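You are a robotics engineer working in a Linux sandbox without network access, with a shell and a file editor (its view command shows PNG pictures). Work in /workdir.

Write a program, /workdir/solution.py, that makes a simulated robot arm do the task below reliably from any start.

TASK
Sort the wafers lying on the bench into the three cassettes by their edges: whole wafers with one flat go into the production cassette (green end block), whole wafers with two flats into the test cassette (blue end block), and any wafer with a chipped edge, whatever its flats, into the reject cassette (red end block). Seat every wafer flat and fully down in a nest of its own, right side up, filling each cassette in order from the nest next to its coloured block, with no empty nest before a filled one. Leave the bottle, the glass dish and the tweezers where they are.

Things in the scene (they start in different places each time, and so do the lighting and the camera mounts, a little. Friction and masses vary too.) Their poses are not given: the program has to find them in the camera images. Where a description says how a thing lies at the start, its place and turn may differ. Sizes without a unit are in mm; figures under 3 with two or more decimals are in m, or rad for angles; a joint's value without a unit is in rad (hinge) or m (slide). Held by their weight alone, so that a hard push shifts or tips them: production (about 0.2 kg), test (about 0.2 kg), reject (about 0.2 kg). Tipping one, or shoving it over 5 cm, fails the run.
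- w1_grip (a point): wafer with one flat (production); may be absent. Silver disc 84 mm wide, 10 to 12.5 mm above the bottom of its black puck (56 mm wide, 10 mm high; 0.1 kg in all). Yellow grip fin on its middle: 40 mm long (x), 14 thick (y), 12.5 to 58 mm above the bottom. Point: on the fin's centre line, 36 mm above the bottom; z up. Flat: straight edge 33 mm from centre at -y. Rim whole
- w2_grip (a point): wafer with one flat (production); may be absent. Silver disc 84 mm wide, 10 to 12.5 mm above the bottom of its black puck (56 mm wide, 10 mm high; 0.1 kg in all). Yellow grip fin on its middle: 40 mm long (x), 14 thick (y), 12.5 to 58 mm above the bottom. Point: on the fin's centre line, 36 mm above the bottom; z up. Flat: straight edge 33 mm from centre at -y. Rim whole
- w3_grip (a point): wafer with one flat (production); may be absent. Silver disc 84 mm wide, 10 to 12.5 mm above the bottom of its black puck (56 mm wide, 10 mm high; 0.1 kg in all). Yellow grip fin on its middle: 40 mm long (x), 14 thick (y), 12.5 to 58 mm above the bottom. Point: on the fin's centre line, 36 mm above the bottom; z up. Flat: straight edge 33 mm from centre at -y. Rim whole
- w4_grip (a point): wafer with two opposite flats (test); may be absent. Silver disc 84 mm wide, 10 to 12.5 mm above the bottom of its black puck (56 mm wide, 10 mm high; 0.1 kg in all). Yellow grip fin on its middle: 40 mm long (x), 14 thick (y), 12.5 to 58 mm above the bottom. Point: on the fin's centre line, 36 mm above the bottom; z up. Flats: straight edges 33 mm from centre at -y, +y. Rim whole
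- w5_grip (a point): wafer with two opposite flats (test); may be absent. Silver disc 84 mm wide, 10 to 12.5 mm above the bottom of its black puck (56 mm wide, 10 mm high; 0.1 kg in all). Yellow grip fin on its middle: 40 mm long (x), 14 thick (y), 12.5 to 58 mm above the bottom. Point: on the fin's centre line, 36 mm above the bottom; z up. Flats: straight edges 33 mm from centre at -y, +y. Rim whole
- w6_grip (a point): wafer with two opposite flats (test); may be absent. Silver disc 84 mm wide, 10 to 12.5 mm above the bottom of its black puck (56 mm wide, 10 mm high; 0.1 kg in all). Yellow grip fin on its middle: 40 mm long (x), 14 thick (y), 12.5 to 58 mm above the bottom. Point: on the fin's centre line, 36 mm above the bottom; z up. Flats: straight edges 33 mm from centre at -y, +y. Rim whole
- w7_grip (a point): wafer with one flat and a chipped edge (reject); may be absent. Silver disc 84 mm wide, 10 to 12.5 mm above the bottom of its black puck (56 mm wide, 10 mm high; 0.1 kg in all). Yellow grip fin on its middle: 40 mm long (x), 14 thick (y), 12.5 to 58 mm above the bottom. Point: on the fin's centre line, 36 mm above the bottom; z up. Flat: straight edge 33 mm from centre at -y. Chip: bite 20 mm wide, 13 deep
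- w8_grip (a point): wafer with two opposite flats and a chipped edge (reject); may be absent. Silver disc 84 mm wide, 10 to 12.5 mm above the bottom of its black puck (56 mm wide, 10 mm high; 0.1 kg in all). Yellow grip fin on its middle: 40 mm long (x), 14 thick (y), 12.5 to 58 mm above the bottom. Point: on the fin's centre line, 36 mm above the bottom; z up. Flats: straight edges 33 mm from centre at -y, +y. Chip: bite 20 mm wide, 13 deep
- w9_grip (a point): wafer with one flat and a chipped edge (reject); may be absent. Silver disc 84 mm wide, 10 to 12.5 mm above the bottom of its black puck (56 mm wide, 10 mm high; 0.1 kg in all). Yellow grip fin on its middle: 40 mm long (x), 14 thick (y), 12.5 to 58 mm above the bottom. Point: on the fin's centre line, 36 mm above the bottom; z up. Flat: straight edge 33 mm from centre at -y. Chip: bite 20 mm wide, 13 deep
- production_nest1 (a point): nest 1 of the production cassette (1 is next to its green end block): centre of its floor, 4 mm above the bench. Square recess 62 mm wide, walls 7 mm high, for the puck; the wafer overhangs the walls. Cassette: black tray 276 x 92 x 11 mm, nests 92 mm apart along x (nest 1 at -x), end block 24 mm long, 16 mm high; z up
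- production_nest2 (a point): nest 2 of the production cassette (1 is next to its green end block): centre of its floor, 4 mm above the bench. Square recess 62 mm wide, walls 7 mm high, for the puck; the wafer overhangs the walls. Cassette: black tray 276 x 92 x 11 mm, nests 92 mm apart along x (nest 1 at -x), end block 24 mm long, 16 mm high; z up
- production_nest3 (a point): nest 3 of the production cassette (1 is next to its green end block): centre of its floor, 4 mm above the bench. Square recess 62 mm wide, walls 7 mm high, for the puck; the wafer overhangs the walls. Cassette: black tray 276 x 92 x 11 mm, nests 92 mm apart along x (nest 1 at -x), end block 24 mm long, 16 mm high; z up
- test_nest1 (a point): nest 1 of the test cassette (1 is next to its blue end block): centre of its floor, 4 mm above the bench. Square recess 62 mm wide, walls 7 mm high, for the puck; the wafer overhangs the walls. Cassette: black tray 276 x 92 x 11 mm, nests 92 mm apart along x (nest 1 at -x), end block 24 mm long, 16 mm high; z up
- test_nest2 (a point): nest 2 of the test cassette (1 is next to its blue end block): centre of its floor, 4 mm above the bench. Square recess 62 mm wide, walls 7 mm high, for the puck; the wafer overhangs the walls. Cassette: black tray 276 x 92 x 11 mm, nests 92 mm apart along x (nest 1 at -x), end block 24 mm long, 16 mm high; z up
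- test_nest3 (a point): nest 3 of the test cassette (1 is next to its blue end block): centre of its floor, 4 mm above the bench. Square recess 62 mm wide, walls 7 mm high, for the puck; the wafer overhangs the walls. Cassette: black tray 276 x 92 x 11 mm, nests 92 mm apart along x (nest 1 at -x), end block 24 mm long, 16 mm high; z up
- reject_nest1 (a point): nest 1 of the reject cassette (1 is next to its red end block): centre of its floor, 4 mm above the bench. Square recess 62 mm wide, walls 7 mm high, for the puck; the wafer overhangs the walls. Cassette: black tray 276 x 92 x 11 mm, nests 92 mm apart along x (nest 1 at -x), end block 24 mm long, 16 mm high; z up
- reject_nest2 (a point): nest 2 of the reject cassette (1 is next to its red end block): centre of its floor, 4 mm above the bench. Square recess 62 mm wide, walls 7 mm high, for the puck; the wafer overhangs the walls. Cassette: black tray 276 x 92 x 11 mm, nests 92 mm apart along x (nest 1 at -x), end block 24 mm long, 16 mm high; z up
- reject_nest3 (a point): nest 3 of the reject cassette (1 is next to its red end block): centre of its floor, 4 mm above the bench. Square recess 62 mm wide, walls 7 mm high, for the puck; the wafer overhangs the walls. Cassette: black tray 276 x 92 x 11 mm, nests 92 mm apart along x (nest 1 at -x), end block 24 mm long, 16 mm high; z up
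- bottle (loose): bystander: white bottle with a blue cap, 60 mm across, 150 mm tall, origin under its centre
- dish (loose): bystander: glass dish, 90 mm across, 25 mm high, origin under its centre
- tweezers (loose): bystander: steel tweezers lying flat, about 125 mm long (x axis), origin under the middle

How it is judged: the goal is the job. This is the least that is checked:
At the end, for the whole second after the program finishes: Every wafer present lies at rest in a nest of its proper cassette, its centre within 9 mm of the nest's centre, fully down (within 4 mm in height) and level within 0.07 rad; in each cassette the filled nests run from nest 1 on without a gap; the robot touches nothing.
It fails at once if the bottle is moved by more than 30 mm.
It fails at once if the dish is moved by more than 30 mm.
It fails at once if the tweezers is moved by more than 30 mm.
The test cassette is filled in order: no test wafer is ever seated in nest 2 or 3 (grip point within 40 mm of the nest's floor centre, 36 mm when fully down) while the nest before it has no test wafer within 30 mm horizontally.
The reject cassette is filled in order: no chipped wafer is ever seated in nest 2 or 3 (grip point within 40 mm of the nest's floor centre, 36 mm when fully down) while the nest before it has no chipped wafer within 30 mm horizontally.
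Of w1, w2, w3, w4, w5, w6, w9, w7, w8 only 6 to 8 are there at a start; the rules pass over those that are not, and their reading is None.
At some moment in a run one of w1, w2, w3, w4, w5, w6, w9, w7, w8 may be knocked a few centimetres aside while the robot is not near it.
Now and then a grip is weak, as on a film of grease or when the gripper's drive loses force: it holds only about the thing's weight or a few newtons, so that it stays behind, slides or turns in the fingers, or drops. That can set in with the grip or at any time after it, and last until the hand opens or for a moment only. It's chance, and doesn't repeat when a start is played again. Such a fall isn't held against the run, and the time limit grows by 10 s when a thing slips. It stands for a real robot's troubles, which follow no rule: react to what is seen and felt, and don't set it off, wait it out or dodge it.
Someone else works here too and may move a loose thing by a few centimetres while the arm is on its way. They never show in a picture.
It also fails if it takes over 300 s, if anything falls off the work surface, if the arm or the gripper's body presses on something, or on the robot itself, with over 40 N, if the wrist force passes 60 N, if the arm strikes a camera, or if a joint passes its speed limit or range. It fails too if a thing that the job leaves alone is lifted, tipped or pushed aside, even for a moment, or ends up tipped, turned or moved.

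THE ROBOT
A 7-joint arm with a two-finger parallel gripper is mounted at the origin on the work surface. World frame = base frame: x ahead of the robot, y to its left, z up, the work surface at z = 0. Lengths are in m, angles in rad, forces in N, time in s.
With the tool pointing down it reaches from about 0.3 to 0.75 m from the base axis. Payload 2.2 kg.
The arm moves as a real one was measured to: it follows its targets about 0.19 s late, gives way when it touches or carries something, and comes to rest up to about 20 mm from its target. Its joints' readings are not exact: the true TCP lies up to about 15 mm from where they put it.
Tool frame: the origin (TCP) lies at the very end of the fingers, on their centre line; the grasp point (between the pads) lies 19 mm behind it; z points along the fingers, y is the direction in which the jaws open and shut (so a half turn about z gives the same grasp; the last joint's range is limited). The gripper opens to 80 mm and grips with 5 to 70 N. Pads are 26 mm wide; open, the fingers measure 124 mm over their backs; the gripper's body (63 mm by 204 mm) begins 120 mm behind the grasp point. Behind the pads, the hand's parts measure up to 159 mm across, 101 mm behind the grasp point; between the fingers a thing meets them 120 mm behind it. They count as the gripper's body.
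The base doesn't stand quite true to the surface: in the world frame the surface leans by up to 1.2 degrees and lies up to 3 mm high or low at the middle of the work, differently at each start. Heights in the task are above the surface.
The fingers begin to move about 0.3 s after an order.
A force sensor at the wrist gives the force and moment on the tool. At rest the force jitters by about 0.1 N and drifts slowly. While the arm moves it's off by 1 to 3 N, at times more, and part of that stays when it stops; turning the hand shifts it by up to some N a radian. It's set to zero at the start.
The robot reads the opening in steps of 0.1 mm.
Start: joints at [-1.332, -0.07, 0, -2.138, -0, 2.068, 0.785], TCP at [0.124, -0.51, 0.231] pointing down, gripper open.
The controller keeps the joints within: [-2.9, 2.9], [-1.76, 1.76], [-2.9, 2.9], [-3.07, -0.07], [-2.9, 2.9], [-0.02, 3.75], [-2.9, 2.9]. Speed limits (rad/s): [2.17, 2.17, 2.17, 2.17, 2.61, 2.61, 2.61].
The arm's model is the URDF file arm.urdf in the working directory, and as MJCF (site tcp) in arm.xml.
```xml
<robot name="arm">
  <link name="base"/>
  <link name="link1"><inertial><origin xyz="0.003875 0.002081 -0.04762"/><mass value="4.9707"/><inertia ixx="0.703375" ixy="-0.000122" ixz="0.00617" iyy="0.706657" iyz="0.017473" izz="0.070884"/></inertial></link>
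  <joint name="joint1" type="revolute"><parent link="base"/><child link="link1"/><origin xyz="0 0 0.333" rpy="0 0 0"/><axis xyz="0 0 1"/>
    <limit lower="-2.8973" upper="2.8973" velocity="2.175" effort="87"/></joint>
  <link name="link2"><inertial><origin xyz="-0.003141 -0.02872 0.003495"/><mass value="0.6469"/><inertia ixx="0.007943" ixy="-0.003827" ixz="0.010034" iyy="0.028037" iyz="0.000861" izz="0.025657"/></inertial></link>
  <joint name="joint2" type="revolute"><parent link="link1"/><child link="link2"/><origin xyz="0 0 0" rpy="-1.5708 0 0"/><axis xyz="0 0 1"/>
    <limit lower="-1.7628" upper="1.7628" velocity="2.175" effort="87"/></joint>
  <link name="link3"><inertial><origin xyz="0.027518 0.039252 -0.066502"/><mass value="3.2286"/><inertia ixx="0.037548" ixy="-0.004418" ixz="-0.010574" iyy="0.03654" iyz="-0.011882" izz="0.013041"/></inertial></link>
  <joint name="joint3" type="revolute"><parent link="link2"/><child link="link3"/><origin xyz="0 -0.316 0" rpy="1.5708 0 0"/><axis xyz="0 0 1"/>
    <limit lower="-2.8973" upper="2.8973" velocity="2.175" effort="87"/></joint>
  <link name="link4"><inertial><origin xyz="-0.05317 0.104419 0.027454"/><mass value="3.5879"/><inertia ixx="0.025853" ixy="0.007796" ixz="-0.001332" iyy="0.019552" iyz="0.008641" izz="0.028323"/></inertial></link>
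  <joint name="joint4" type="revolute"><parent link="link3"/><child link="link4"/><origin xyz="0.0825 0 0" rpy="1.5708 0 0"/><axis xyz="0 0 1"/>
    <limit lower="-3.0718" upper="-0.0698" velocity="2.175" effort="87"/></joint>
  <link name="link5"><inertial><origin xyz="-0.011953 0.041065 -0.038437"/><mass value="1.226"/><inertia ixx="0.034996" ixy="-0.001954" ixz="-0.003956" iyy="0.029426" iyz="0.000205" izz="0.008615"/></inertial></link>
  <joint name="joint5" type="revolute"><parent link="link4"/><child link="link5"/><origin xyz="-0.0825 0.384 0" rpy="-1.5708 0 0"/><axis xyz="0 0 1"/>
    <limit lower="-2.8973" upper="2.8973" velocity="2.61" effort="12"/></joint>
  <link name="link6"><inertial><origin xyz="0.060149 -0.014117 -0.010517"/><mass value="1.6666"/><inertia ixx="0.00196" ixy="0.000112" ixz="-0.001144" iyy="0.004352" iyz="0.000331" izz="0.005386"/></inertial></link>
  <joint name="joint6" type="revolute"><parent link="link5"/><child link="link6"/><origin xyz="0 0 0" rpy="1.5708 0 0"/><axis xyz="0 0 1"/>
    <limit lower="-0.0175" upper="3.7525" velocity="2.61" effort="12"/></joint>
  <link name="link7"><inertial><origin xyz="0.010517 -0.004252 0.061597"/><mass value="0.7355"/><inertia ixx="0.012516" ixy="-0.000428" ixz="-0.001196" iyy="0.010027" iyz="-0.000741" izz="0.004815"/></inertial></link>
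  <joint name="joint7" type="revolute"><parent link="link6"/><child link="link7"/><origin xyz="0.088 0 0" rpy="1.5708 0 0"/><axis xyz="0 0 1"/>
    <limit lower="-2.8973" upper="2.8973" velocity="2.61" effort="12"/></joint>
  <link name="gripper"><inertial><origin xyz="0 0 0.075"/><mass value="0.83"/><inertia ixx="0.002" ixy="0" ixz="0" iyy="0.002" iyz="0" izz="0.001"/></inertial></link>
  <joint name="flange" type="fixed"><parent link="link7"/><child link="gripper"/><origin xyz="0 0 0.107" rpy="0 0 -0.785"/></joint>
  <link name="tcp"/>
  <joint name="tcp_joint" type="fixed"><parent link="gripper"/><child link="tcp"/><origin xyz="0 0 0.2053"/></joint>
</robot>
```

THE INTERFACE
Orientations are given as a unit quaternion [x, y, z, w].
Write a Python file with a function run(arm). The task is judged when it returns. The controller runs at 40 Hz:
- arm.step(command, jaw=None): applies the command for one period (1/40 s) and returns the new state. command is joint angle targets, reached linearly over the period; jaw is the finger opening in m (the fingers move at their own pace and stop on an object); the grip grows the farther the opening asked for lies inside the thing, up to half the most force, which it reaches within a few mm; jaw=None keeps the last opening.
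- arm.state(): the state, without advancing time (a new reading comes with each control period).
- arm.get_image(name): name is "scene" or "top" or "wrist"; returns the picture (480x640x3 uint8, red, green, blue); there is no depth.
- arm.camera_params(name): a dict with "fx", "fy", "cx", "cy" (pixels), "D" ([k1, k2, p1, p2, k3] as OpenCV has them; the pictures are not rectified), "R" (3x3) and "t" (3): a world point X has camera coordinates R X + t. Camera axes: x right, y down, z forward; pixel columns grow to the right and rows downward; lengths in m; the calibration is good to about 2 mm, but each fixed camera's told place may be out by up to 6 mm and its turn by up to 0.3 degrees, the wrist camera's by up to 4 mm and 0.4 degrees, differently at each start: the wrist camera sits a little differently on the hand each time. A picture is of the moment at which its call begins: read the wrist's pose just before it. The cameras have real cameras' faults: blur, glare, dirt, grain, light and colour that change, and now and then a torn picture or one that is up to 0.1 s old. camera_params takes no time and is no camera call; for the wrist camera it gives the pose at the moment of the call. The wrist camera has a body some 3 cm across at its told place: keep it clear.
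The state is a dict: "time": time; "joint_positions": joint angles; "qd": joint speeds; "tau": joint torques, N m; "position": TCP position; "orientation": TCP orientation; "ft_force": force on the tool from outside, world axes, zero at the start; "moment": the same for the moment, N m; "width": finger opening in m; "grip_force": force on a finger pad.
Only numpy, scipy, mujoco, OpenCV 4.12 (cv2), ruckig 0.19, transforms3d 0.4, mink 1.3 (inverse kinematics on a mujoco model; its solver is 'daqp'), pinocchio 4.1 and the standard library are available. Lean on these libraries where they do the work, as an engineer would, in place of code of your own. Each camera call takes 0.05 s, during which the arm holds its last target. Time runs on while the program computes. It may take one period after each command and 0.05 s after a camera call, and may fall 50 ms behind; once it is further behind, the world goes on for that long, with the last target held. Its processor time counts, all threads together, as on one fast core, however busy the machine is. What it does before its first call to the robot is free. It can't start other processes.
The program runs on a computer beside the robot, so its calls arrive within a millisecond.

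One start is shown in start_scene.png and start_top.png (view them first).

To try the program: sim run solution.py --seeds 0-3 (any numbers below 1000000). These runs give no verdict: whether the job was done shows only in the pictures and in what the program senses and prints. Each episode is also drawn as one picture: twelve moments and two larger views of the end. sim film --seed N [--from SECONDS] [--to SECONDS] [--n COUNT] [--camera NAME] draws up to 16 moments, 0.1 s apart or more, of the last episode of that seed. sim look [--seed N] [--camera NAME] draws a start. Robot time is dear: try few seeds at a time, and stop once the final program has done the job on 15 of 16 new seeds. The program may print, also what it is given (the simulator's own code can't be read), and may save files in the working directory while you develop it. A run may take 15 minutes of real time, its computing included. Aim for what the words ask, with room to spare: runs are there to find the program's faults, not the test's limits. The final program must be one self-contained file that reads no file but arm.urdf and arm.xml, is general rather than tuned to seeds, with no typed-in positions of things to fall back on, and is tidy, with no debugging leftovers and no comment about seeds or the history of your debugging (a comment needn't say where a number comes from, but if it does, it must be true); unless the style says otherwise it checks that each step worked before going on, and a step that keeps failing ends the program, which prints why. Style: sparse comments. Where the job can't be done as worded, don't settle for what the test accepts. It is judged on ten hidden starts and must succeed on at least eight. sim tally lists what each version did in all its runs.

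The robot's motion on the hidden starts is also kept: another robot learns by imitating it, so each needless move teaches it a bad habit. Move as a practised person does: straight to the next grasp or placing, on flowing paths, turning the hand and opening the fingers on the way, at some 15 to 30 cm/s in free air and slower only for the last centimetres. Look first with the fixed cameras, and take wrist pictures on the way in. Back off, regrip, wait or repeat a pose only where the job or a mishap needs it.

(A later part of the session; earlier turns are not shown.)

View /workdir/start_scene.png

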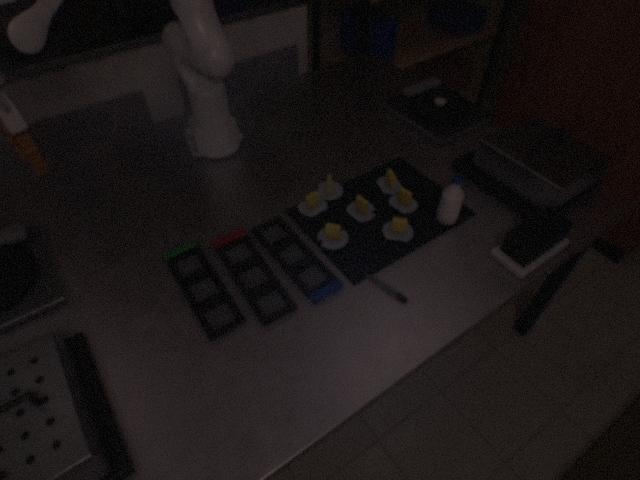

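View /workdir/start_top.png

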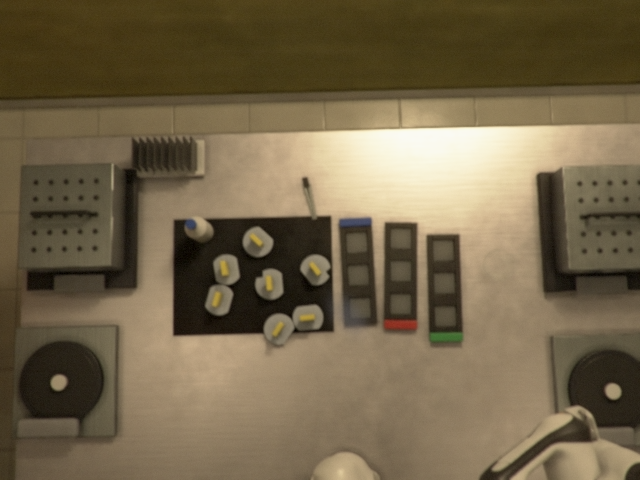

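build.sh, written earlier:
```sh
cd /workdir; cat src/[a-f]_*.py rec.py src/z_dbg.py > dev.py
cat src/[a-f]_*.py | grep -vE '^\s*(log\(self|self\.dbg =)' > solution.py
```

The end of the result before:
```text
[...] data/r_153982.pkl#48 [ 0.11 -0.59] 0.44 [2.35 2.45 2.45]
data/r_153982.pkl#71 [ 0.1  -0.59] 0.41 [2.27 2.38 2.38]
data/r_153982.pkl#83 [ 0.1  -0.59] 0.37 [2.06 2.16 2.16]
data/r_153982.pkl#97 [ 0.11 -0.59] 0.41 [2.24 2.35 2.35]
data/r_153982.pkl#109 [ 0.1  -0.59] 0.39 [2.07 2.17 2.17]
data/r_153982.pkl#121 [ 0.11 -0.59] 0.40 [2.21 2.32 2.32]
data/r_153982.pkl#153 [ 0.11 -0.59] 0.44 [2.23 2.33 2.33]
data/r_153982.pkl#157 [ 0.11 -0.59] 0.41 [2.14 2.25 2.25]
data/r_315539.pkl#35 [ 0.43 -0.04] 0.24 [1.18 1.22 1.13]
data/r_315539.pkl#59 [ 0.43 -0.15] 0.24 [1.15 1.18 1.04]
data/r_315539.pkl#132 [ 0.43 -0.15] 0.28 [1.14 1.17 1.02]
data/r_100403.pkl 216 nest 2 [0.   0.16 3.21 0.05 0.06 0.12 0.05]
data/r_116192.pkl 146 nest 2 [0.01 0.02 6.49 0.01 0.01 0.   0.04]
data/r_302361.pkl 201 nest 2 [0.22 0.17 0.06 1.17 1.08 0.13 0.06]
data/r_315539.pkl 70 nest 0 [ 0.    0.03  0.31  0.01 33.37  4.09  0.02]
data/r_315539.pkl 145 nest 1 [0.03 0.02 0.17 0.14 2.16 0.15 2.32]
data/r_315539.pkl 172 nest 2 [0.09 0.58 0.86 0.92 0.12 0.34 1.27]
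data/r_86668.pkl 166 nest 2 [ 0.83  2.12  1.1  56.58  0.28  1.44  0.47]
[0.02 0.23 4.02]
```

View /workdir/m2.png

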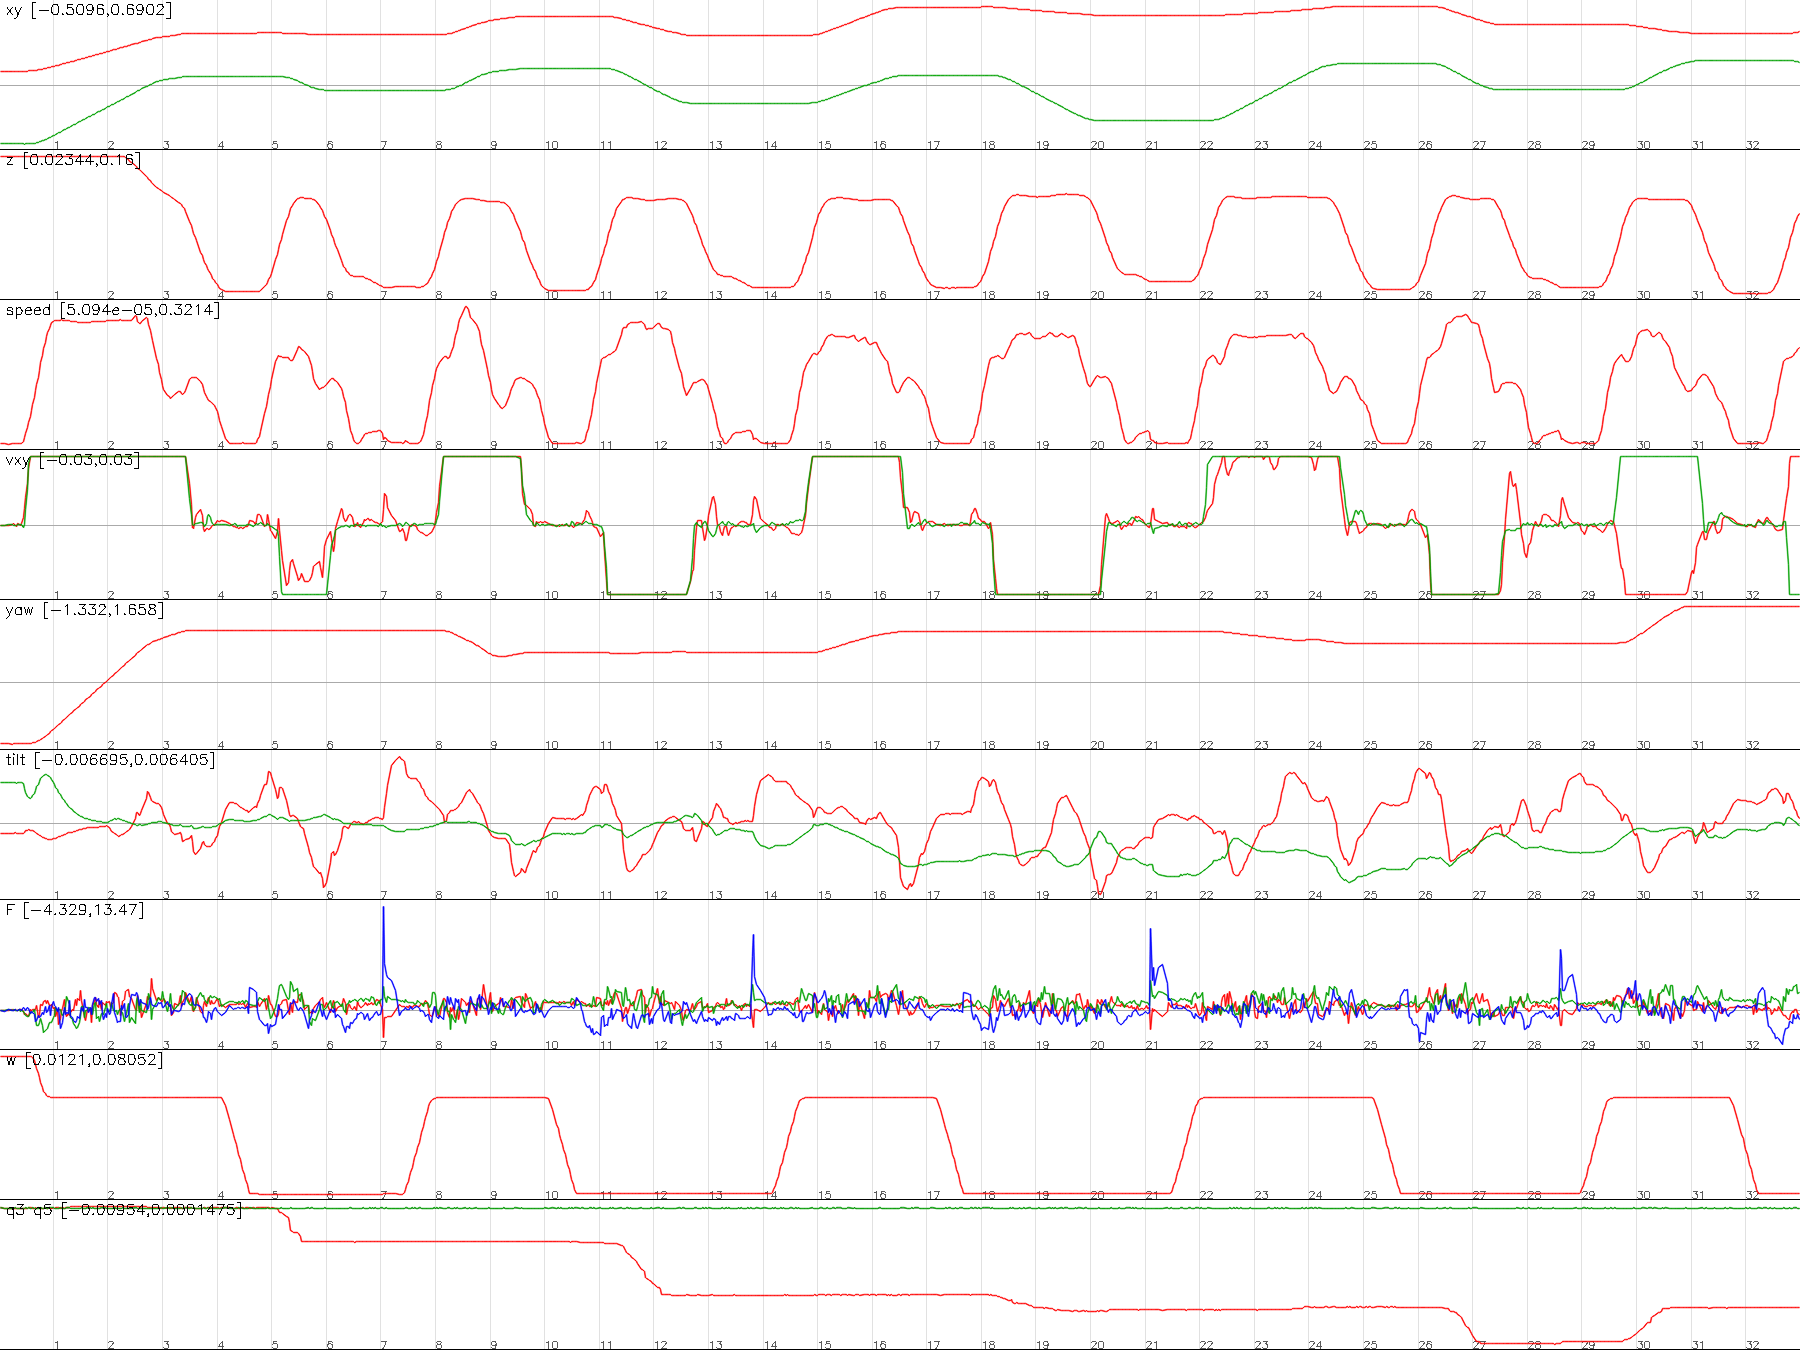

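```bash
cd /workdir; python3 - <<'E'
from ed import *
edit('e_vision.py',("xy[0] > 0.1 and","xy[0] > 0.15 and"),("f.light[0] + 0.3 * f.contrast > f.light[2]]","f.light[2] < min(f.light[0] + 0.3 * f.contrast, 0.93 * b.max())]"))
edit('f_job.py',("goal.p[2] + 0.052","goal.p[2] + 0.062"),("landing=0.03)","landing=0.035)"),("landing=0.1)","landing=0.12)"),("above < 0.017","above < 0.019"),
("""            if entering and (stalled or robot.push() > (2.5 if above < 0.004 else 4.5)):
""","""            touch = 10 if not entering else 4.5 if above > 0.004 else 2.5
            if stalled or far < 0.035 and robot.push() > touch:
"""),("if above < 0.0052 or snags == 2:","if entering and (above < 0.0052 or snags >= 2):"))
E
sed -i 's/^DROPS=.*/DROPS=[]/' rec.py; sh build.sh; sed -n '1,60p;185,260p' solution.py; sed -n '/^class Wafer/,/^class Hold/p;/^Goal = /,$p' solution.py; awk 'length>125' solution.py | wc -l
```

```text
"""Sorts wafers into the production, test and reject cassettes by their edges.

The top camera gives the layout. On the way in, edge models fitted to wrist pictures
classify each wafer and locate wafer and nest relative to the hand.
"""
from collections import deque, namedtuple
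from itertools import product

import cv2
import mink
import mujoco
import numpy as np
import ruckig
from scipy.ndimage import maximum_filter1d, uniform_filter1d
from scipy.spatial.transform import Rotation

DT = 1 / 40
UP = np.array([0.0, 0.0, 1.0])
DOWN = np.diag([1.0, -1.0, -1.0])

RADIUS, FLAT, DISC_TOP = 0.042, 0.033, 0.0125
FIN_X, FIN_Y, FIN_TOP = 0.020, 0.007, 0.058
CHIP_DEPTH, CHIP_HALF_ANGLE = 0.013, 0.82
TRAY_X, TRAY_Y, TRAY_TOP = 0.138, 0.046, 0.011
PITCH, RECESS, FLOOR = 0.092, 0.031, 0.004
BLOCK_LENGTH, BLOCK_TOP = 0.024, 0.016
BOTTLE_TOP = 0.150

PAD_GAP, BEVEL, BLOCK_BEVEL = 0.0023, 0.0004, 0.001
FINGER = [(0.012, 0, 0), (0.013, 0.014, -0.035), (0.016, 0.03, -0.07), (0.022, 0.032, -0.125), (0.022, 0, -0.125)]
BELOW_FIN = 128  # mask value that hides all but the top of a fin

TWIST = 0.025  # the hand's true turn about its axis less its reading, measured from wrist pictures
OPENING = 0.06
GRIP_HEIGHT = 0.025
PRESS = 0.006
CRUISE = 0.115
REACH = (0.25, 0.775)
PICTURE_EVERY = 0.17
MAX_TRIES = 5


class Failure(Exception):
    pass


def rot_z(angle):
    c, s = np.cos(angle), np.sin(angle)
    return np.array([[c, -s, 0], [s, c, 0], [0, 0, 1.0]])


def yaw_of(R):
    return np.arctan2(R[1, 0], R[0, 0])


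def wrap(angle, period=2 * np.pi):
    return (angle + period / 2) % period - period / 2


def apart(a, b):
        # Joints 3 and 5 mostly stand still in their friction; the others make up for them.
        weighted = tool * np.array([1, 1, 1, 0.1, 0.1, 0.1])[:, None]
        miss = weighted @ (self.path[-2 - self.DELAY] - self.state["joint_positions"])
        error = np.zeros(7)
        if not self.touching:
            error[self.STEERED] = np.linalg.lstsq(weighted[:, self.STEERED], miss, rcond=None)[0]
        pull = np.clip(stiffness @ error, -self.FRICTION, self.FRICTION) * (error != 0)
        self.bias = np.clip(self.bias + 3.0 * DT * pull, -2.5 * self.FRICTION, 2.5 * self.FRICTION)
        torque = (inertia + damping @ speed + (self.SAG + self.load) * flange[2] + self.bias + 0.2 * pull
                  + 0.9 * self.FRICTION * np.tanh((speed + 8.0 * error) / 0.006))
        command = q + np.linalg.solve(stiffness, torque) + before_picture * DT * speed
        self.state = self.arm.step(np.clip(command, *(self.model.jnt_range.T + [[0.03], [-0.03]])), self.jaw)
        self.forces.append(np.array(self.state["ft_force"]))
        twist = tool @ self.state["qd"]
        self.velocity, self.spin = twist[:3], twist[5]

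    def push(self):
        """The upward force that has built up over the last few periods."""
        upward = np.array(self.forces)[:, 2]
        return upward[-3:].min() - np.median(upward[:10])

    def wrist_view(self):
        self.step(before_picture=True)
        params = self.arm.camera_params("wrist")
        view = View(self.arm.get_image("wrist"), params)
        view.attach(self.position, self.rotation, self.velocity, self.spin, self.state["width"])
        self.last_picture = self.time
        return view

    def top_view(self):
        """The median of three top pictures, with the arm masked out."""
        images = []
        for _ in range(3):
            self.step(before_picture=True)
            images.append(self.arm.get_image("top"))
        a, b, c = images
        view = View(np.maximum(np.minimum(a, b), np.minimum(np.maximum(a, b), c)), self.arm.camera_params("top"))
        ring = np.c_[np.cos(ANGLES[::6]), np.sin(ANGLES[::6]), np.zeros(12)]
        joints = [self.config.data.body(name).xpos for name in ("link1", "link4", "link5", "link7")]
        for near, far in zip([np.zeros(3)] + joints, joints):
            view.cover(view.hidden, np.r_[near + 0.12 * ring, far + 0.11 * ring], 3)
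        hand = np.r_[list(product((-0.04, 0.1), (-0.11, 0.11), (-0.12, -0.2))), 0.05 * ring]
        view.cover(view.hidden, self.position + hand @ self.rotation.T, 5)
        return view

class View:
    """A picture with its camera; for the wrist camera also the hand's pose and motion."""

    def __init__(self, image, params):
        self.image = image
        self.K = np.array([[params["fx"], 0, params["cx"]], [0, params["fy"], params["cy"]], [0, 0, 1.0]])
        self.D = np.asarray(params["D"], float)
        self.R = np.asarray(params["R"], float)
        self.eye = -self.R.T @ np.asarray(params["t"], float)
        self.rgb = cv2.GaussianBlur(image.astype(np.float32), (0, 0), 0.8)
        opponent = np.array([[1 / 3, 1 / 3, 1 / 3], [1, -1, 0], [0.5, 0.5, -1]])
        self.colour = cv2.transform(self.rgb, opponent)
        self.hidden = np.full(image.shape[:2], 255, np.uint8)
        self.hidden[6:-6, 6:-6] = 0
        self.tcp, self.hand, self.velocity, self.spin = self.eye, self.R.T, np.zeros(3), 0.0

    def attach(self, tcp, hand, velocity, spin, width):
        self.tcp, self.hand, self.velocity, self.spin = tcp, hand, velocity, spin
        twist = hand @ rot_z(TWIST) @ hand.T
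        self.R, self.eye = self.R @ twist.T, tcp + twist @ (self.eye - tcp)
        finger = np.array([(side * x, width / 2 + y, z) for side in (-1, 1) for x, y, z in FINGER])
        for side in (-1, 1):
            self.cover(self.hidden, tcp + finger * [1, side, 1] @ hand.T, 8)

    def cover(self, mask, points, margin):
        if np.min((points - self.eye) @ self.R[2]) > 0.03:
            hull = cv2.convexHull(np.clip(self.project(points), -2000, 2000).astype(np.int32))
            cv2.fillConvexPoly(mask, hull, 255)
            cv2.polylines(mask, [hull], True, 255, 2 * margin)

    def project(self, points):
class Wafer:
    def __init__(self, pose):
        self.upset = False  # it may lie tilted or well away from where it is expected
        self.sighted = False
        self.tries = self.failed_looks = 0
        self.kind, self.certain = None, False
        self.reset(pose)

    def reset(self, pose):
        self.pose, self.expected, self.last_view = pose, pose.p, None
        self.forget_edge()

    def forget_edge(self):
        self.flat = {-1: 0.0, 1: 0.0}
        self.bite, self.looks = np.zeros(len(ANGLES)), np.zeros(len(ANGLES))

    def edges(self):
        keep = ~(CUT[-1] * (self.flat[-1] >= 0) | CUT[1] * (self.flat[1] >= 0))
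        return join(only(RIM, keep), FIN, *(FLATS[side] for side in (-1, 1) if self.flat[side] > 0))

    @property
    def round_rim(self):
        return ~maximum_filter1d(CUT[-1] * (self.flat[-1] > 0) | CUT[1] * (self.flat[1] > 0), 3, mode="wrap")

    @property
    def chip_score(self):
        return np.max(self.bite / (self.looks + 0.4), where=self.round_rim & (self.looks > 0), initial=-1)

    @property
    def looks_like(self):
        if self.chip_score > 0:
            return "reject"
        return "test" if min(self.flat.values()) > 0 else "production"

    @property
    def classified(self):
        if self.chip_score > 0.3:
            return True
        return min(map(abs, self.flat.values())) > 0.7 and self.chip_score < -0.22 and self.looks[self.round_rim].all()

    def match(self, view, hidden, guess, span):
        """Finds the disc near the guess, then the turn of its fin and flats."""
        pose = search(view, hidden, guess, RIM, span, heights=(-0.01, 0, 0.01))
        tilt = 0.15 if self.upset else 0.015
        _, pose, _ = refine(view, hidden, guess.doubted(0.03, 0.008, tilt, 1e-3), pose, RIM)
        fin = seen_mean(Scan(view, hidden, pose, EVERY_FIN, 2).support().reshape(36, -1), 1, 6)
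        flat = seen_mean(Scan(view, hidden, pose, EVERY_FLAT, 2).support().reshape(2, 36, -1), 2, 4)
        turn = wrap(ANGLES[np.argmax(np.nan_to_num(fin) + np.nan_to_num(flat).max(axis=0))], np.pi)
        return Pose(pose.p, pose.R @ rot_z(turn)), turn

    def observe(self, view, others, radius):
        """Updates the pose and the edge evidence from a wrist picture."""
        hidden = view.hidden
        starts = [xy for xy in fins_near_hand(view, self.pose.p[2]) if apart(xy, self.pose.p) < radius
                  and all(apart(xy, o.p) > min(0.04, apart(xy, self.pose.p)) for o in others)]
        starts = sorted(starts, key=lambda xy: apart(xy, self.pose.p))[:2]
        starts.insert(0 if self.last_view else len(starts), self.pose.p[:2])
        for xy in starts:
            start, turn = self.match(view, hidden, Pose([*xy, self.pose.p[2]], self.pose.R), 0.014)
            same = self.last_view and apart(start.p, self.pose.p) < 0.006 and abs(turn) < 0.2
            if same:
                prior = aged(self.pose, self.last_view, view)
            else:
                prior = Pose([*start.p[:2], self.pose.p[2]], self.pose.R @ rot_z(turn))
                prior = prior.doubted(0.03, 0.008, 0.15 if self.upset else 0.015, 0.2)
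            edges = self.edges() if same else ANY_WAFER
            pose, apparent, met = refine(view, hide_fin(view, hidden, start), prior, start, edges)
            if self.upset and met < 0.85:
                leaning = lean_to_fin(view, hidden, start).doubted(0.03, 0.008, 0.15, 0.2)
                other = refine(view, hide_fin(view, hidden, leaning), leaning, leaning, edges)
                if other[2] > met + 0.05:
                    pose, apparent, met = other
            if met > (0.65 if self.upset else 0.55) and has_fin(view, apparent):
                if abs(turn) > 0.6:
                    self.forget_edge()
                self.pose, self.last_view, self.sighted = pose, view, True
                self.inspect(view, hide_fin(view, hidden, apparent), apparent)
                return apparent
        return None

    def inspect(self, view, hidden, pose):
        """Weighs a round rim against a flat on each side, and against a bite at each angle.

        The steps are averaged with their signs along short stretches, so the bench's grain cancels.
        """
        def versus(a, b):
            return (a - b) / (a + b + 0.04)

        weight = 1 / (1 + 4 * np.linalg.norm(view.velocity[:2]))
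        steps = colour_steps(view, hidden, pose, FINE_RIM).reshape(len(ANGLES), -1, 3)
        rim = np.linalg.norm(seen_mean(np.hstack([np.roll(steps, k, axis=0) for k in range(-2, 3)]), 1, 4), axis=1)
        spots = np.linalg.norm(seen_mean(steps, 1), axis=1)
        steps = colour_steps(view, hidden, pose, EVERY_BITE).reshape(len(ANGLES), 2, -1, 3)
        flanks = np.linalg.norm(seen_mean(steps, 2, 3), axis=2)
        bite = np.sqrt(np.where(np.isnan(flanks), flanks[:, ::-1] / 2, flanks).prod(axis=1))
        evidence = versus(np.where(np.isnan(bite) & (rim > 0.1), 0, bite), rim)
        for side in (-1, 1):
            steps = colour_steps(view, hidden, pose, FLATS[side]).reshape(3, -1, 3)
            flat = seen_mean(np.linalg.norm(seen_mean(steps, 1, 3), axis=1))
            round_ = np.exp(seen_mean(np.log(0.01 + spots[side * RIM.points[:, 1] > FLAT + 0.003]), least=5))
            self.flat[side] += weight * float(np.nan_to_num(versus(flat, round_)))
        self.bite += weight * np.nan_to_num(evidence)
        self.looks += weight * ~np.isnan(evidence)


class Hold:
Goal = namedtuple("Goal", "p yaw lean")


def lean_towards(axis):
    """The turn that brings the vertical onto this axis; none if the axis is all but vertical."""
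    turn = np.cross(UP, axis)[:2]
    size = np.linalg.norm(turn)
    return turn * min(np.arcsin(size), 0.5) / size if size > 0.07 else np.zeros(2)


def from_behind(goal, distance=0.025):
    """A place from which the wrist camera sees past the fin, or past the held wafer."""
    return goal._replace(p=goal.p - distance * rot_z(goal.yaw)[:, 0])


def yaw_range(xy):
    """Hand yaws that the last joint allows over this place."""
    bearing = np.arctan2(xy[1], xy[0])
    return bearing - 1.85, bearing + 2.6


class Job:
    def __init__(self, robot):
        self.robot = robot
        self.cassettes = {"reject": Cassette(0), "production": Cassette(1), "test": Cassette(2)}
        self.loose = []
        self.glimpsed, self.ghosts = [], []  # fins seen only once from above; fins that were none
        self.count = 0
        self.bottle = None
        self.offset = np.zeros(3)  # from where the top camera puts a thing to where the hand finds it

    def seated(self):
        return [pose for c in self.cassettes.values() if c.pose for pose in c.seated(c.pose)]

    def survey(self, trusting=True):
        """Updates the bottle, the cassettes and the wafers from the top camera."""
        view = self.robot.top_view()
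        rgb = balanced(view)
        if self.bottle is None or view.shows([*self.bottle, BOTTLE_TOP]):
            self.bottle = find_bottle(view, rgb, self.bottle)
        fins = [f for f in find_fins(view, rgb) if self.bottle_gap(f.xy + self.offset[:2]) > 0.06
                and all(apart(f.xy, ghost) > 0.012 for ghost in self.ghosts)]
        found = [Pose([*f.xy, 0] + self.offset, rot_z(f.yaw)) for f in fins]
        vacated = []
        for cassette in self.cassettes.values():
            self.robot.step()
            cassette.locate(view, rgb)
            for i in (i for i, wafer in enumerate(cassette.wafers) if wafer):
                spot = cassette.overhead(cassette.nest(i))
                rest = [pose for pose in found if apart(pose.p - self.offset, spot) > 0.013]
                if len(rest) == len(found) and view.shows(spot + FIN_TOP * UP):
                    vacated.append((cassette, i, spot))
                found = rest

        unmatched = list(self.loose)
        for wafer, pose in sorted(product(self.loose, found), key=lambda pair: apart(pair[0].pose.p, pair[1].p)):
            if wafer in unmatched and pose in found and apart(wafer.pose.p, pose.p) < 0.15:
                unmatched.remove(wafer)
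                found.remove(pose)
                wafer.reset(pose)
        new = [pose for pose in found if trusting or any(apart(pose.p - self.offset, p) < 0.01 for p in self.glimpsed)]
        self.glimpsed += [pose.p - self.offset for pose in found if pose not in new]
        self.loose += map(Wafer, new)
        for cassette, i, spot in vacated:
            if any(apart(pose.p, spot) < 0.12 for pose in new):
                print("A wafer has left its nest.")
                cassette.wafers[i] = None
        return unmatched

    def bottle_gap(self, xy):
        return np.inf if self.bottle is None else apart(xy, self.bottle + self.offset[:2])

    def steer(self, goal, lowest=-np.inf, hang=GRIP_HEIGHT, landing=0.12):
        """Sets the course: up until clear of the fins, across, and down to the goal, but not below lowest."""
        robot = self.robot
        here, z = robot.glide.position[:2], robot.lift.position[0]
        cruise = self.offset[2] + CRUISE + hang - GRIP_HEIGHT
        gaps = [self.bottle_gap(xy) for xy in np.linspace(here, goal.p[:2], 12)]
        if min(gaps) < min(0.105, gaps[0] - 0.004, gaps[-1] - 0.004):
            cruise += BOTTLE_TOP - FIN_TOP
        cruise = max(cruise, goal.p[2])
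        way = apart(here, goal.p) + 0.06 * abs(goal.yaw - robot.yaw)
        clear = z + 0.25 * max(0, robot.lift.inp.current_velocity[0]) > cruise - 0.03
        if clear or way < 0.005 or way < 0.04 and z > lowest - 0.004:
            robot.head_for(goal.p, goal.yaw, goal.lean)
        if way < 0.04:
            height = min(max(goal.p[2], lowest), cruise)
            speed = 0.15 if z > goal.p[2] + 0.062 else landing
        else:
            height = cruise
            speed = np.clip((z - cruise) / max(way / 0.25, 0.4), 0.03, 0.15)
        robot.set_height(height, 0.2 if height > z else speed)

    def grasp_for(self, wafer):
        low, high = yaw_range(wafer.pose.p)
        yaws = [yaw_of(wafer.pose.R) + k * np.pi for k in range(-2, 3)]
        aim = self.robot.glide.inp.target_position[2]
        yaw = min((y for y in yaws if low - 0.15 * (abs(y - aim) < 0.2) < y < high), key=lambda y: abs(y - aim) + 0.4 * abs(y))
        # Beside the bottle a higher grip keeps the hand above the cap.
        height = GRIP_HEIGHT + 0.012 * (self.bottle_gap(wafer.pose.p) < 0.115)
        return Goal(wafer.pose(height * UP), yaw, lean_towards(wafer.pose.R[:, 2]))

    def next_wafer(self):
        return min(self.loose, key=lambda w: (not w.upset, apart(w.pose.p, self.robot.glide.inp.target_position)))

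    def watch(self, wafer, view):
        others = [w.pose for w in self.loose if w is not wafer] + self.seated()
        return wafer.observe(view, others, 0.16 if wafer.upset else 0.085)

    def reach_for(self, wafer):
        """Brings the fingers down around the wafer's fin and starts to close them. False if that fails."""
        robot = self.robot
        deadline, arrived, seen = robot.time + 10, None, -np.inf
        lowering = closing = False
        while robot.time < deadline:
            goal = self.grasp_for(wafer)
            miss = np.abs((robot.position - goal.p) @ robot.rotation)
            far, above = apart(robot.position, goal.p), robot.position[2] - goal.p[2]
            arrived = (arrived or robot.time) if far < 0.035 and abs(robot.yaw - goal.yaw) < 0.2 else None
            waited = robot.time - arrived if arrived else 0
            if min(waited, robot.time - seen) > 1.8:
                return False
            if lowering and above < 0.06 and far < 0.03 and robot.push() > 9:
                print("The fingers met something on the way down.")
                return False
            if closing and above < 0.004:
                return True

            opening = np.clip(2 * (self.bottle_gap(goal.p) - 0.066), 0.03, OPENING)
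            if above > 0.06 or not lowering:
                lowering = (robot.time - seen < 0.7 and (wafer.classified or waited > 1.2)
                            and robot.state["width"] > opening - 0.01)
            lined_up = miss[0] < 0.008 and miss[1] < 0.006 and abs(wrap(yaw_of(robot.rotation) - goal.yaw)) < 0.1
            closing = closing or lowering and lined_up and above < 0.032
            robot.jaw = 0.0 if closing else opening
            if lowering:
                self.steer(goal, lowest=-np.inf if closing or miss[1] < 0.012 and far < 0.03 else goal.p[2] + 0.045)
            else:
                self.steer(from_behind(goal), lowest=np.inf)
            if far < 0.2 and not closing and robot.time > robot.last_picture + PICTURE_EVERY:
                if self.watch(wafer, robot.wrist_view()):
                    seen = robot.time
            else:
                robot.step()
        return False

    def pick(self, wafer):
        """Grips the wafer and gives its hold, or None."""
        robot = self.robot
        wafer.tries += 1
        if wafer.tries > MAX_TRIES:
            raise Failure(f"the wafer at {np.round(wafer.pose.p[:2], 3)} is still not seated after {MAX_TRIES} tries")
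        if not self.reach_for(wafer):
            self.look_again(wafer)
            return None
        goal = self.grasp_for(wafer)
        deadline = robot.time + 2
        if wafer.classified or not wafer.kind:
            wafer.kind, wafer.certain = wafer.looks_like, wafer.classified
        if not wafer.upset:
            self.learn_offset(wafer)
        self.loose.remove(wafer)
        self.survey(trusting=False)
        while robot.time < deadline and robot.state["width"] > 0.008 and not self.gripping():
            robot.step()
        if self.gripping():
            return Hold(wafer, robot.position, robot.rotation)
        print("The grip missed the fin.")
        self.let_go()
        self.mislaid(wafer, wafer.pose)
        self.move_to(goal._replace(p=goal.p + 0.08 * UP))
        return None

    def gripping(self):
        state = self.robot.state
        return 0.008 < state["width"] < 2 * FIN_Y + 0.002 and state["grip_force"] > 0.3

    def learn_offset(self, wafer):
        change = wafer.pose.p - wafer.expected
        change[:2] *= np.hypot(*change[:2]) < (0.012 if self.offset.any() else 0.028)
        self.offset = self.offset + change
        for other in self.loose:
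            if other is not wafer:
                other.reset(Pose(other.pose.p + change, other.pose.R))

    def move_to(self, goal):
        robot = self.robot
        deadline = robot.time + 8
        while np.linalg.norm(robot.position - goal.p) > 0.006 and robot.time < deadline:
            self.steer(goal, lowest=goal.p[2] - 0.01)
            robot.step()

    def stand_back(self, spot):
        """Swings the arm aside so that the top camera sees this spot."""
        bearing = np.arctan2(spot[1], spot[0])
        p = rot_z(bearing - np.copysign(0.6, bearing)) @ [0.42, 0, 0.2]
        self.move_to(Goal(p, np.clip(self.robot.yaw, *yaw_range(p)), np.zeros(2)))

    def look_again(self, wafer):
        print("A wafer is not as expected; looking again from above.")
        self.robot.set_height(self.robot.position[2])
        self.let_go()
        self.stand_back(wafer.pose.p)
        wafer.upset = True
        wafer.failed_looks += 1
        gone = wafer in self.survey()
        if gone or wafer.failed_looks >= 2 + wafer.sighted:
            self.loose.remove(wafer)
            self.count -= not wafer.sighted
            self.ghosts += [] if gone else [wafer.pose.p - self.offset]

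    def mislaid(self, wafer, pose):
        wafer.reset(Pose(pose.p, rot_z(yaw_of(pose.R))))
        wafer.upset = True
        self.loose.append(wafer)

    def let_go(self, survey=False):
        robot = self.robot
        robot.jaw, robot.touching, robot.load, deadline = OPENING, True, 0.0, robot.time + 1.5
        if survey:
            self.survey(trusting=False)
        while robot.state["width"] < 0.022 and robot.time < deadline:
            robot.step()
        robot.touching = False

    def tray_offset(self):
        known = [c.pose.p - c.overhead.p for c in self.cassettes.values() if c.pose and not c.shifted]
        return np.r_[self.offset[:2], np.mean(known or [self.offset], axis=0)[2]]

    def placing_yaw(self, cassette, index):
        """The hand keeps its yaw, unless a filled nest would then be all that the wrist camera sees."""
        low, high = yaw_range(cassette.pose(cassette.nest(index)))
        axis = yaw_of(cassette.pose.R)
        filled = [axis + np.pi * (i < index) for i in (index - 1, index + 1) if 0 <= i < 3 and cassette.wafers[i]]
        yaws = self.robot.yaw + np.array(sorted(np.arange(-32, 33) * 0.1, key=abs))
        return next(y for y in yaws if low < y < high and all(abs(wrap(y - f)) > 1.2 for f in filled))

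    def carry(self, wafer, hold, cassette, index):
        """Lowers the held wafer into the nest. False if it is lost on the way."""
        robot = self.robot
        robot.load = 1.0
        cassette.expect(self.tray_offset())
        yaw, nest = self.placing_yaw(cassette, index), cassette.nest(index)
        deadline, arrived, snags = robot.time + 30, None, 0
        entering = held = searched = False
        trail = deque([robot.position], maxlen=4)
        while robot.time < deadline:
            if robot.state["width"] < 0.008:
                print("The wafer slipped out of the fingers.")
                robot.load = 0.0
                self.mislaid(wafer, Pose([*trail[0][:2], self.offset[2]], robot.rotation @ hold.pose.R))
                return False
            trail.append(robot.position)
            floor = cassette.pose(nest)
            lean = -lean_towards(rot_z(yaw) @ DOWN @ hold.pose.R[:, 2])
            hand = Rotation.from_rotvec([*lean, 0]).as_matrix() @ rot_z(yaw) @ DOWN
            seat = floor - hand @ hold.pose.p
            wafer.pose = hold.pose.carried(robot.position, robot.rotation)
            far, above = apart(wafer.pose.p, floor), wafer.pose.p[2] - floor[2]
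            arrived = (arrived or robot.time) if far < 0.035 else None
            waited = robot.time - arrived if arrived else 0

            stalled = above > robot.lift.position[0] - seat[2] + 0.002 and robot.lift.position[0] < seat[2] - PRESS + 1e-4
            touch = 10 if not entering else 4.5 if above > 0.004 else 2.5
            if stalled or far < 0.035 and robot.push() > touch:
                if entering and (above < 0.0052 or snags >= 2):
                    robot.set_height(robot.position[2] - 0.001)
                    return True
                print("The puck caught on the nest's wall.")
                snags, entering = snags + 1, False
                self.move_to(from_behind(Goal(seat + 0.085 * UP, yaw, lean), 0.04))
                cassette.expect(self.tray_offset())
                continue
            if waited > 2 and not cassette.last_view:
                if searched:
                    break
                print("The cassette is not as expected; looking again from above.")
                self.stand_back(floor)
                self.survey()
                searched = cassette.shifted = True
                cassette.expect(self.tray_offset())
                continue

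            fixed = cassette.last_view and apart(cassette.last_view.tcp, seat) < 0.02
            centred = held and far < 0.0013 or waited > 2.5 and far < 0.002
            entering = entering or fixed and centred and above < 0.019
            goal = Goal(seat - PRESS * UP, yaw, lean)
            if cassette.last_view and (above < 0.06 or cassette.doubt(index) < 0.0012 + 0.01 * far or waited > 0.8):
                self.steer(goal, -np.inf if entering else seat[2] + 0.011, hold.pose.p[2], landing=0.035)
            else:
                self.steer(from_behind(goal), np.inf, hold.pose.p[2])
            if not entering and robot.time > robot.last_picture + PICTURE_EVERY * (1 if far < 0.15 else 2):
                view = robot.wrist_view()
                held = hold.observe(view)
                if far < 0.15:
                    cassette.observe(view, [hold.pose.carried(view.tcp, view.hand)] + [w.pose for w in self.loose])
            else:
                robot.step()
        raise Failure(f"nest {index + 1} of the {wafer.kind} cassette could not be reached")

    def sits_well(self, view, wafer, cassette, index):
        """Whether the picture shows the wafer down and level in the nest; None if it can't tell."""
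        pose = wafer.observe(view, [], 0.03)
        tray = cassette.observe(view, [wafer.pose])
        if not pose or not tray:
            return None
        gap = (pose.p - tray.p) @ tray.R - cassette.nest(index)
        tilt = np.linalg.norm(np.cross(pose.R[:, 2], tray.R[:, 2]))
        return np.abs(gap[:2]).max() < 0.006 and gap[2] < 0.007 and tilt < 0.07

    def belongs(self, wafer):
        """A second look at a doubtful wafer's edge, now against the black tray."""
        robot = self.robot
        deadline = robot.time + 2.5
        wafer.forget_edge()
        while robot.time < deadline and not (wafer.classified and wafer.looks.max() > 2):
            self.steer(from_behind(self.grasp_for(wafer)), lowest=np.inf)
            if robot.time > robot.last_picture + PICTURE_EVERY:
                wafer.observe(robot.wrist_view(), [], 0.03)
            robot.step()
        return not wafer.classified or wafer.looks_like == wafer.kind

    def place(self, wafer, hold):
        robot, cassette = self.robot, self.cassettes[wafer.kind]
        if all(cassette.wafers):
            raise Failure(f"the {wafer.kind} cassette has no room for a fourth wafer")
        index = cassette.wafers.index(None)
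        if not self.carry(wafer, hold, cassette, index):
            return
        cassette.wafers[index] = wafer
        wafer.last_view, wafer.upset = None, True
        self.let_go(survey=True)

        # The seating is checked on the way up to whatever comes next.
        start = robot.position
        rest = Goal(start + 0.12 * UP, robot.yaw, np.zeros(2))
        verdicts, deadline = [], robot.time + 3
        while not any(verdicts) and len(verdicts) < 3 and robot.time < deadline:
            self.steer(self.grasp_for(self.next_wafer()) if self.loose and wafer.certain else rest, lowest=np.inf)
            if robot.position[2] > start[2] + 0.03:
                verdicts.append(self.sits_well(robot.wrist_view(), wafer, cassette, index))
            robot.step()
        if not any(verdicts) and verdicts.count(None) < 2:
            fault = "is not down in its nest"
        else:
            fault = None if wafer.certain or self.belongs(wafer) else "is in the wrong cassette"
        if fault:
            print(f"The wafer {fault}.")
            cassette.wafers[index] = None
            self.mislaid(wafer, wafer.pose)
        elif not self.loose:
            self.move_to(rest)
            self.survey()

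    def run(self):
        for _ in range(3):
            self.survey()
            missing = [name for name, c in self.cassettes.items() if not c.overhead]
            if self.loose and not missing:
                break
        else:
            raise Failure(f"the top camera shows no {missing[0] + ' cassette' if missing else 'wafer'}")
        self.count = len(self.loose)
        while self.loose:
            wafer = self.next_wafer()
            hold = self.pick(wafer)
            if hold:
                self.place(wafer, hold)
        print("Seated:", ", ".join(f"{3 - c.wafers.count(None)} {name}" for name, c in self.cassettes.items()))
        if len(self.seated()) < self.count:
            raise Failure("a wafer is missing or does not lie right side up")


def run(arm):
    cv2.setNumThreads(1)
    model = mujoco.MjModel.from_xml_path("arm.xml")
    try:
        Job(Robot(arm, model)).run()
    except Failure as failure:
        print(f"Stopped: {failure}.")
5
```

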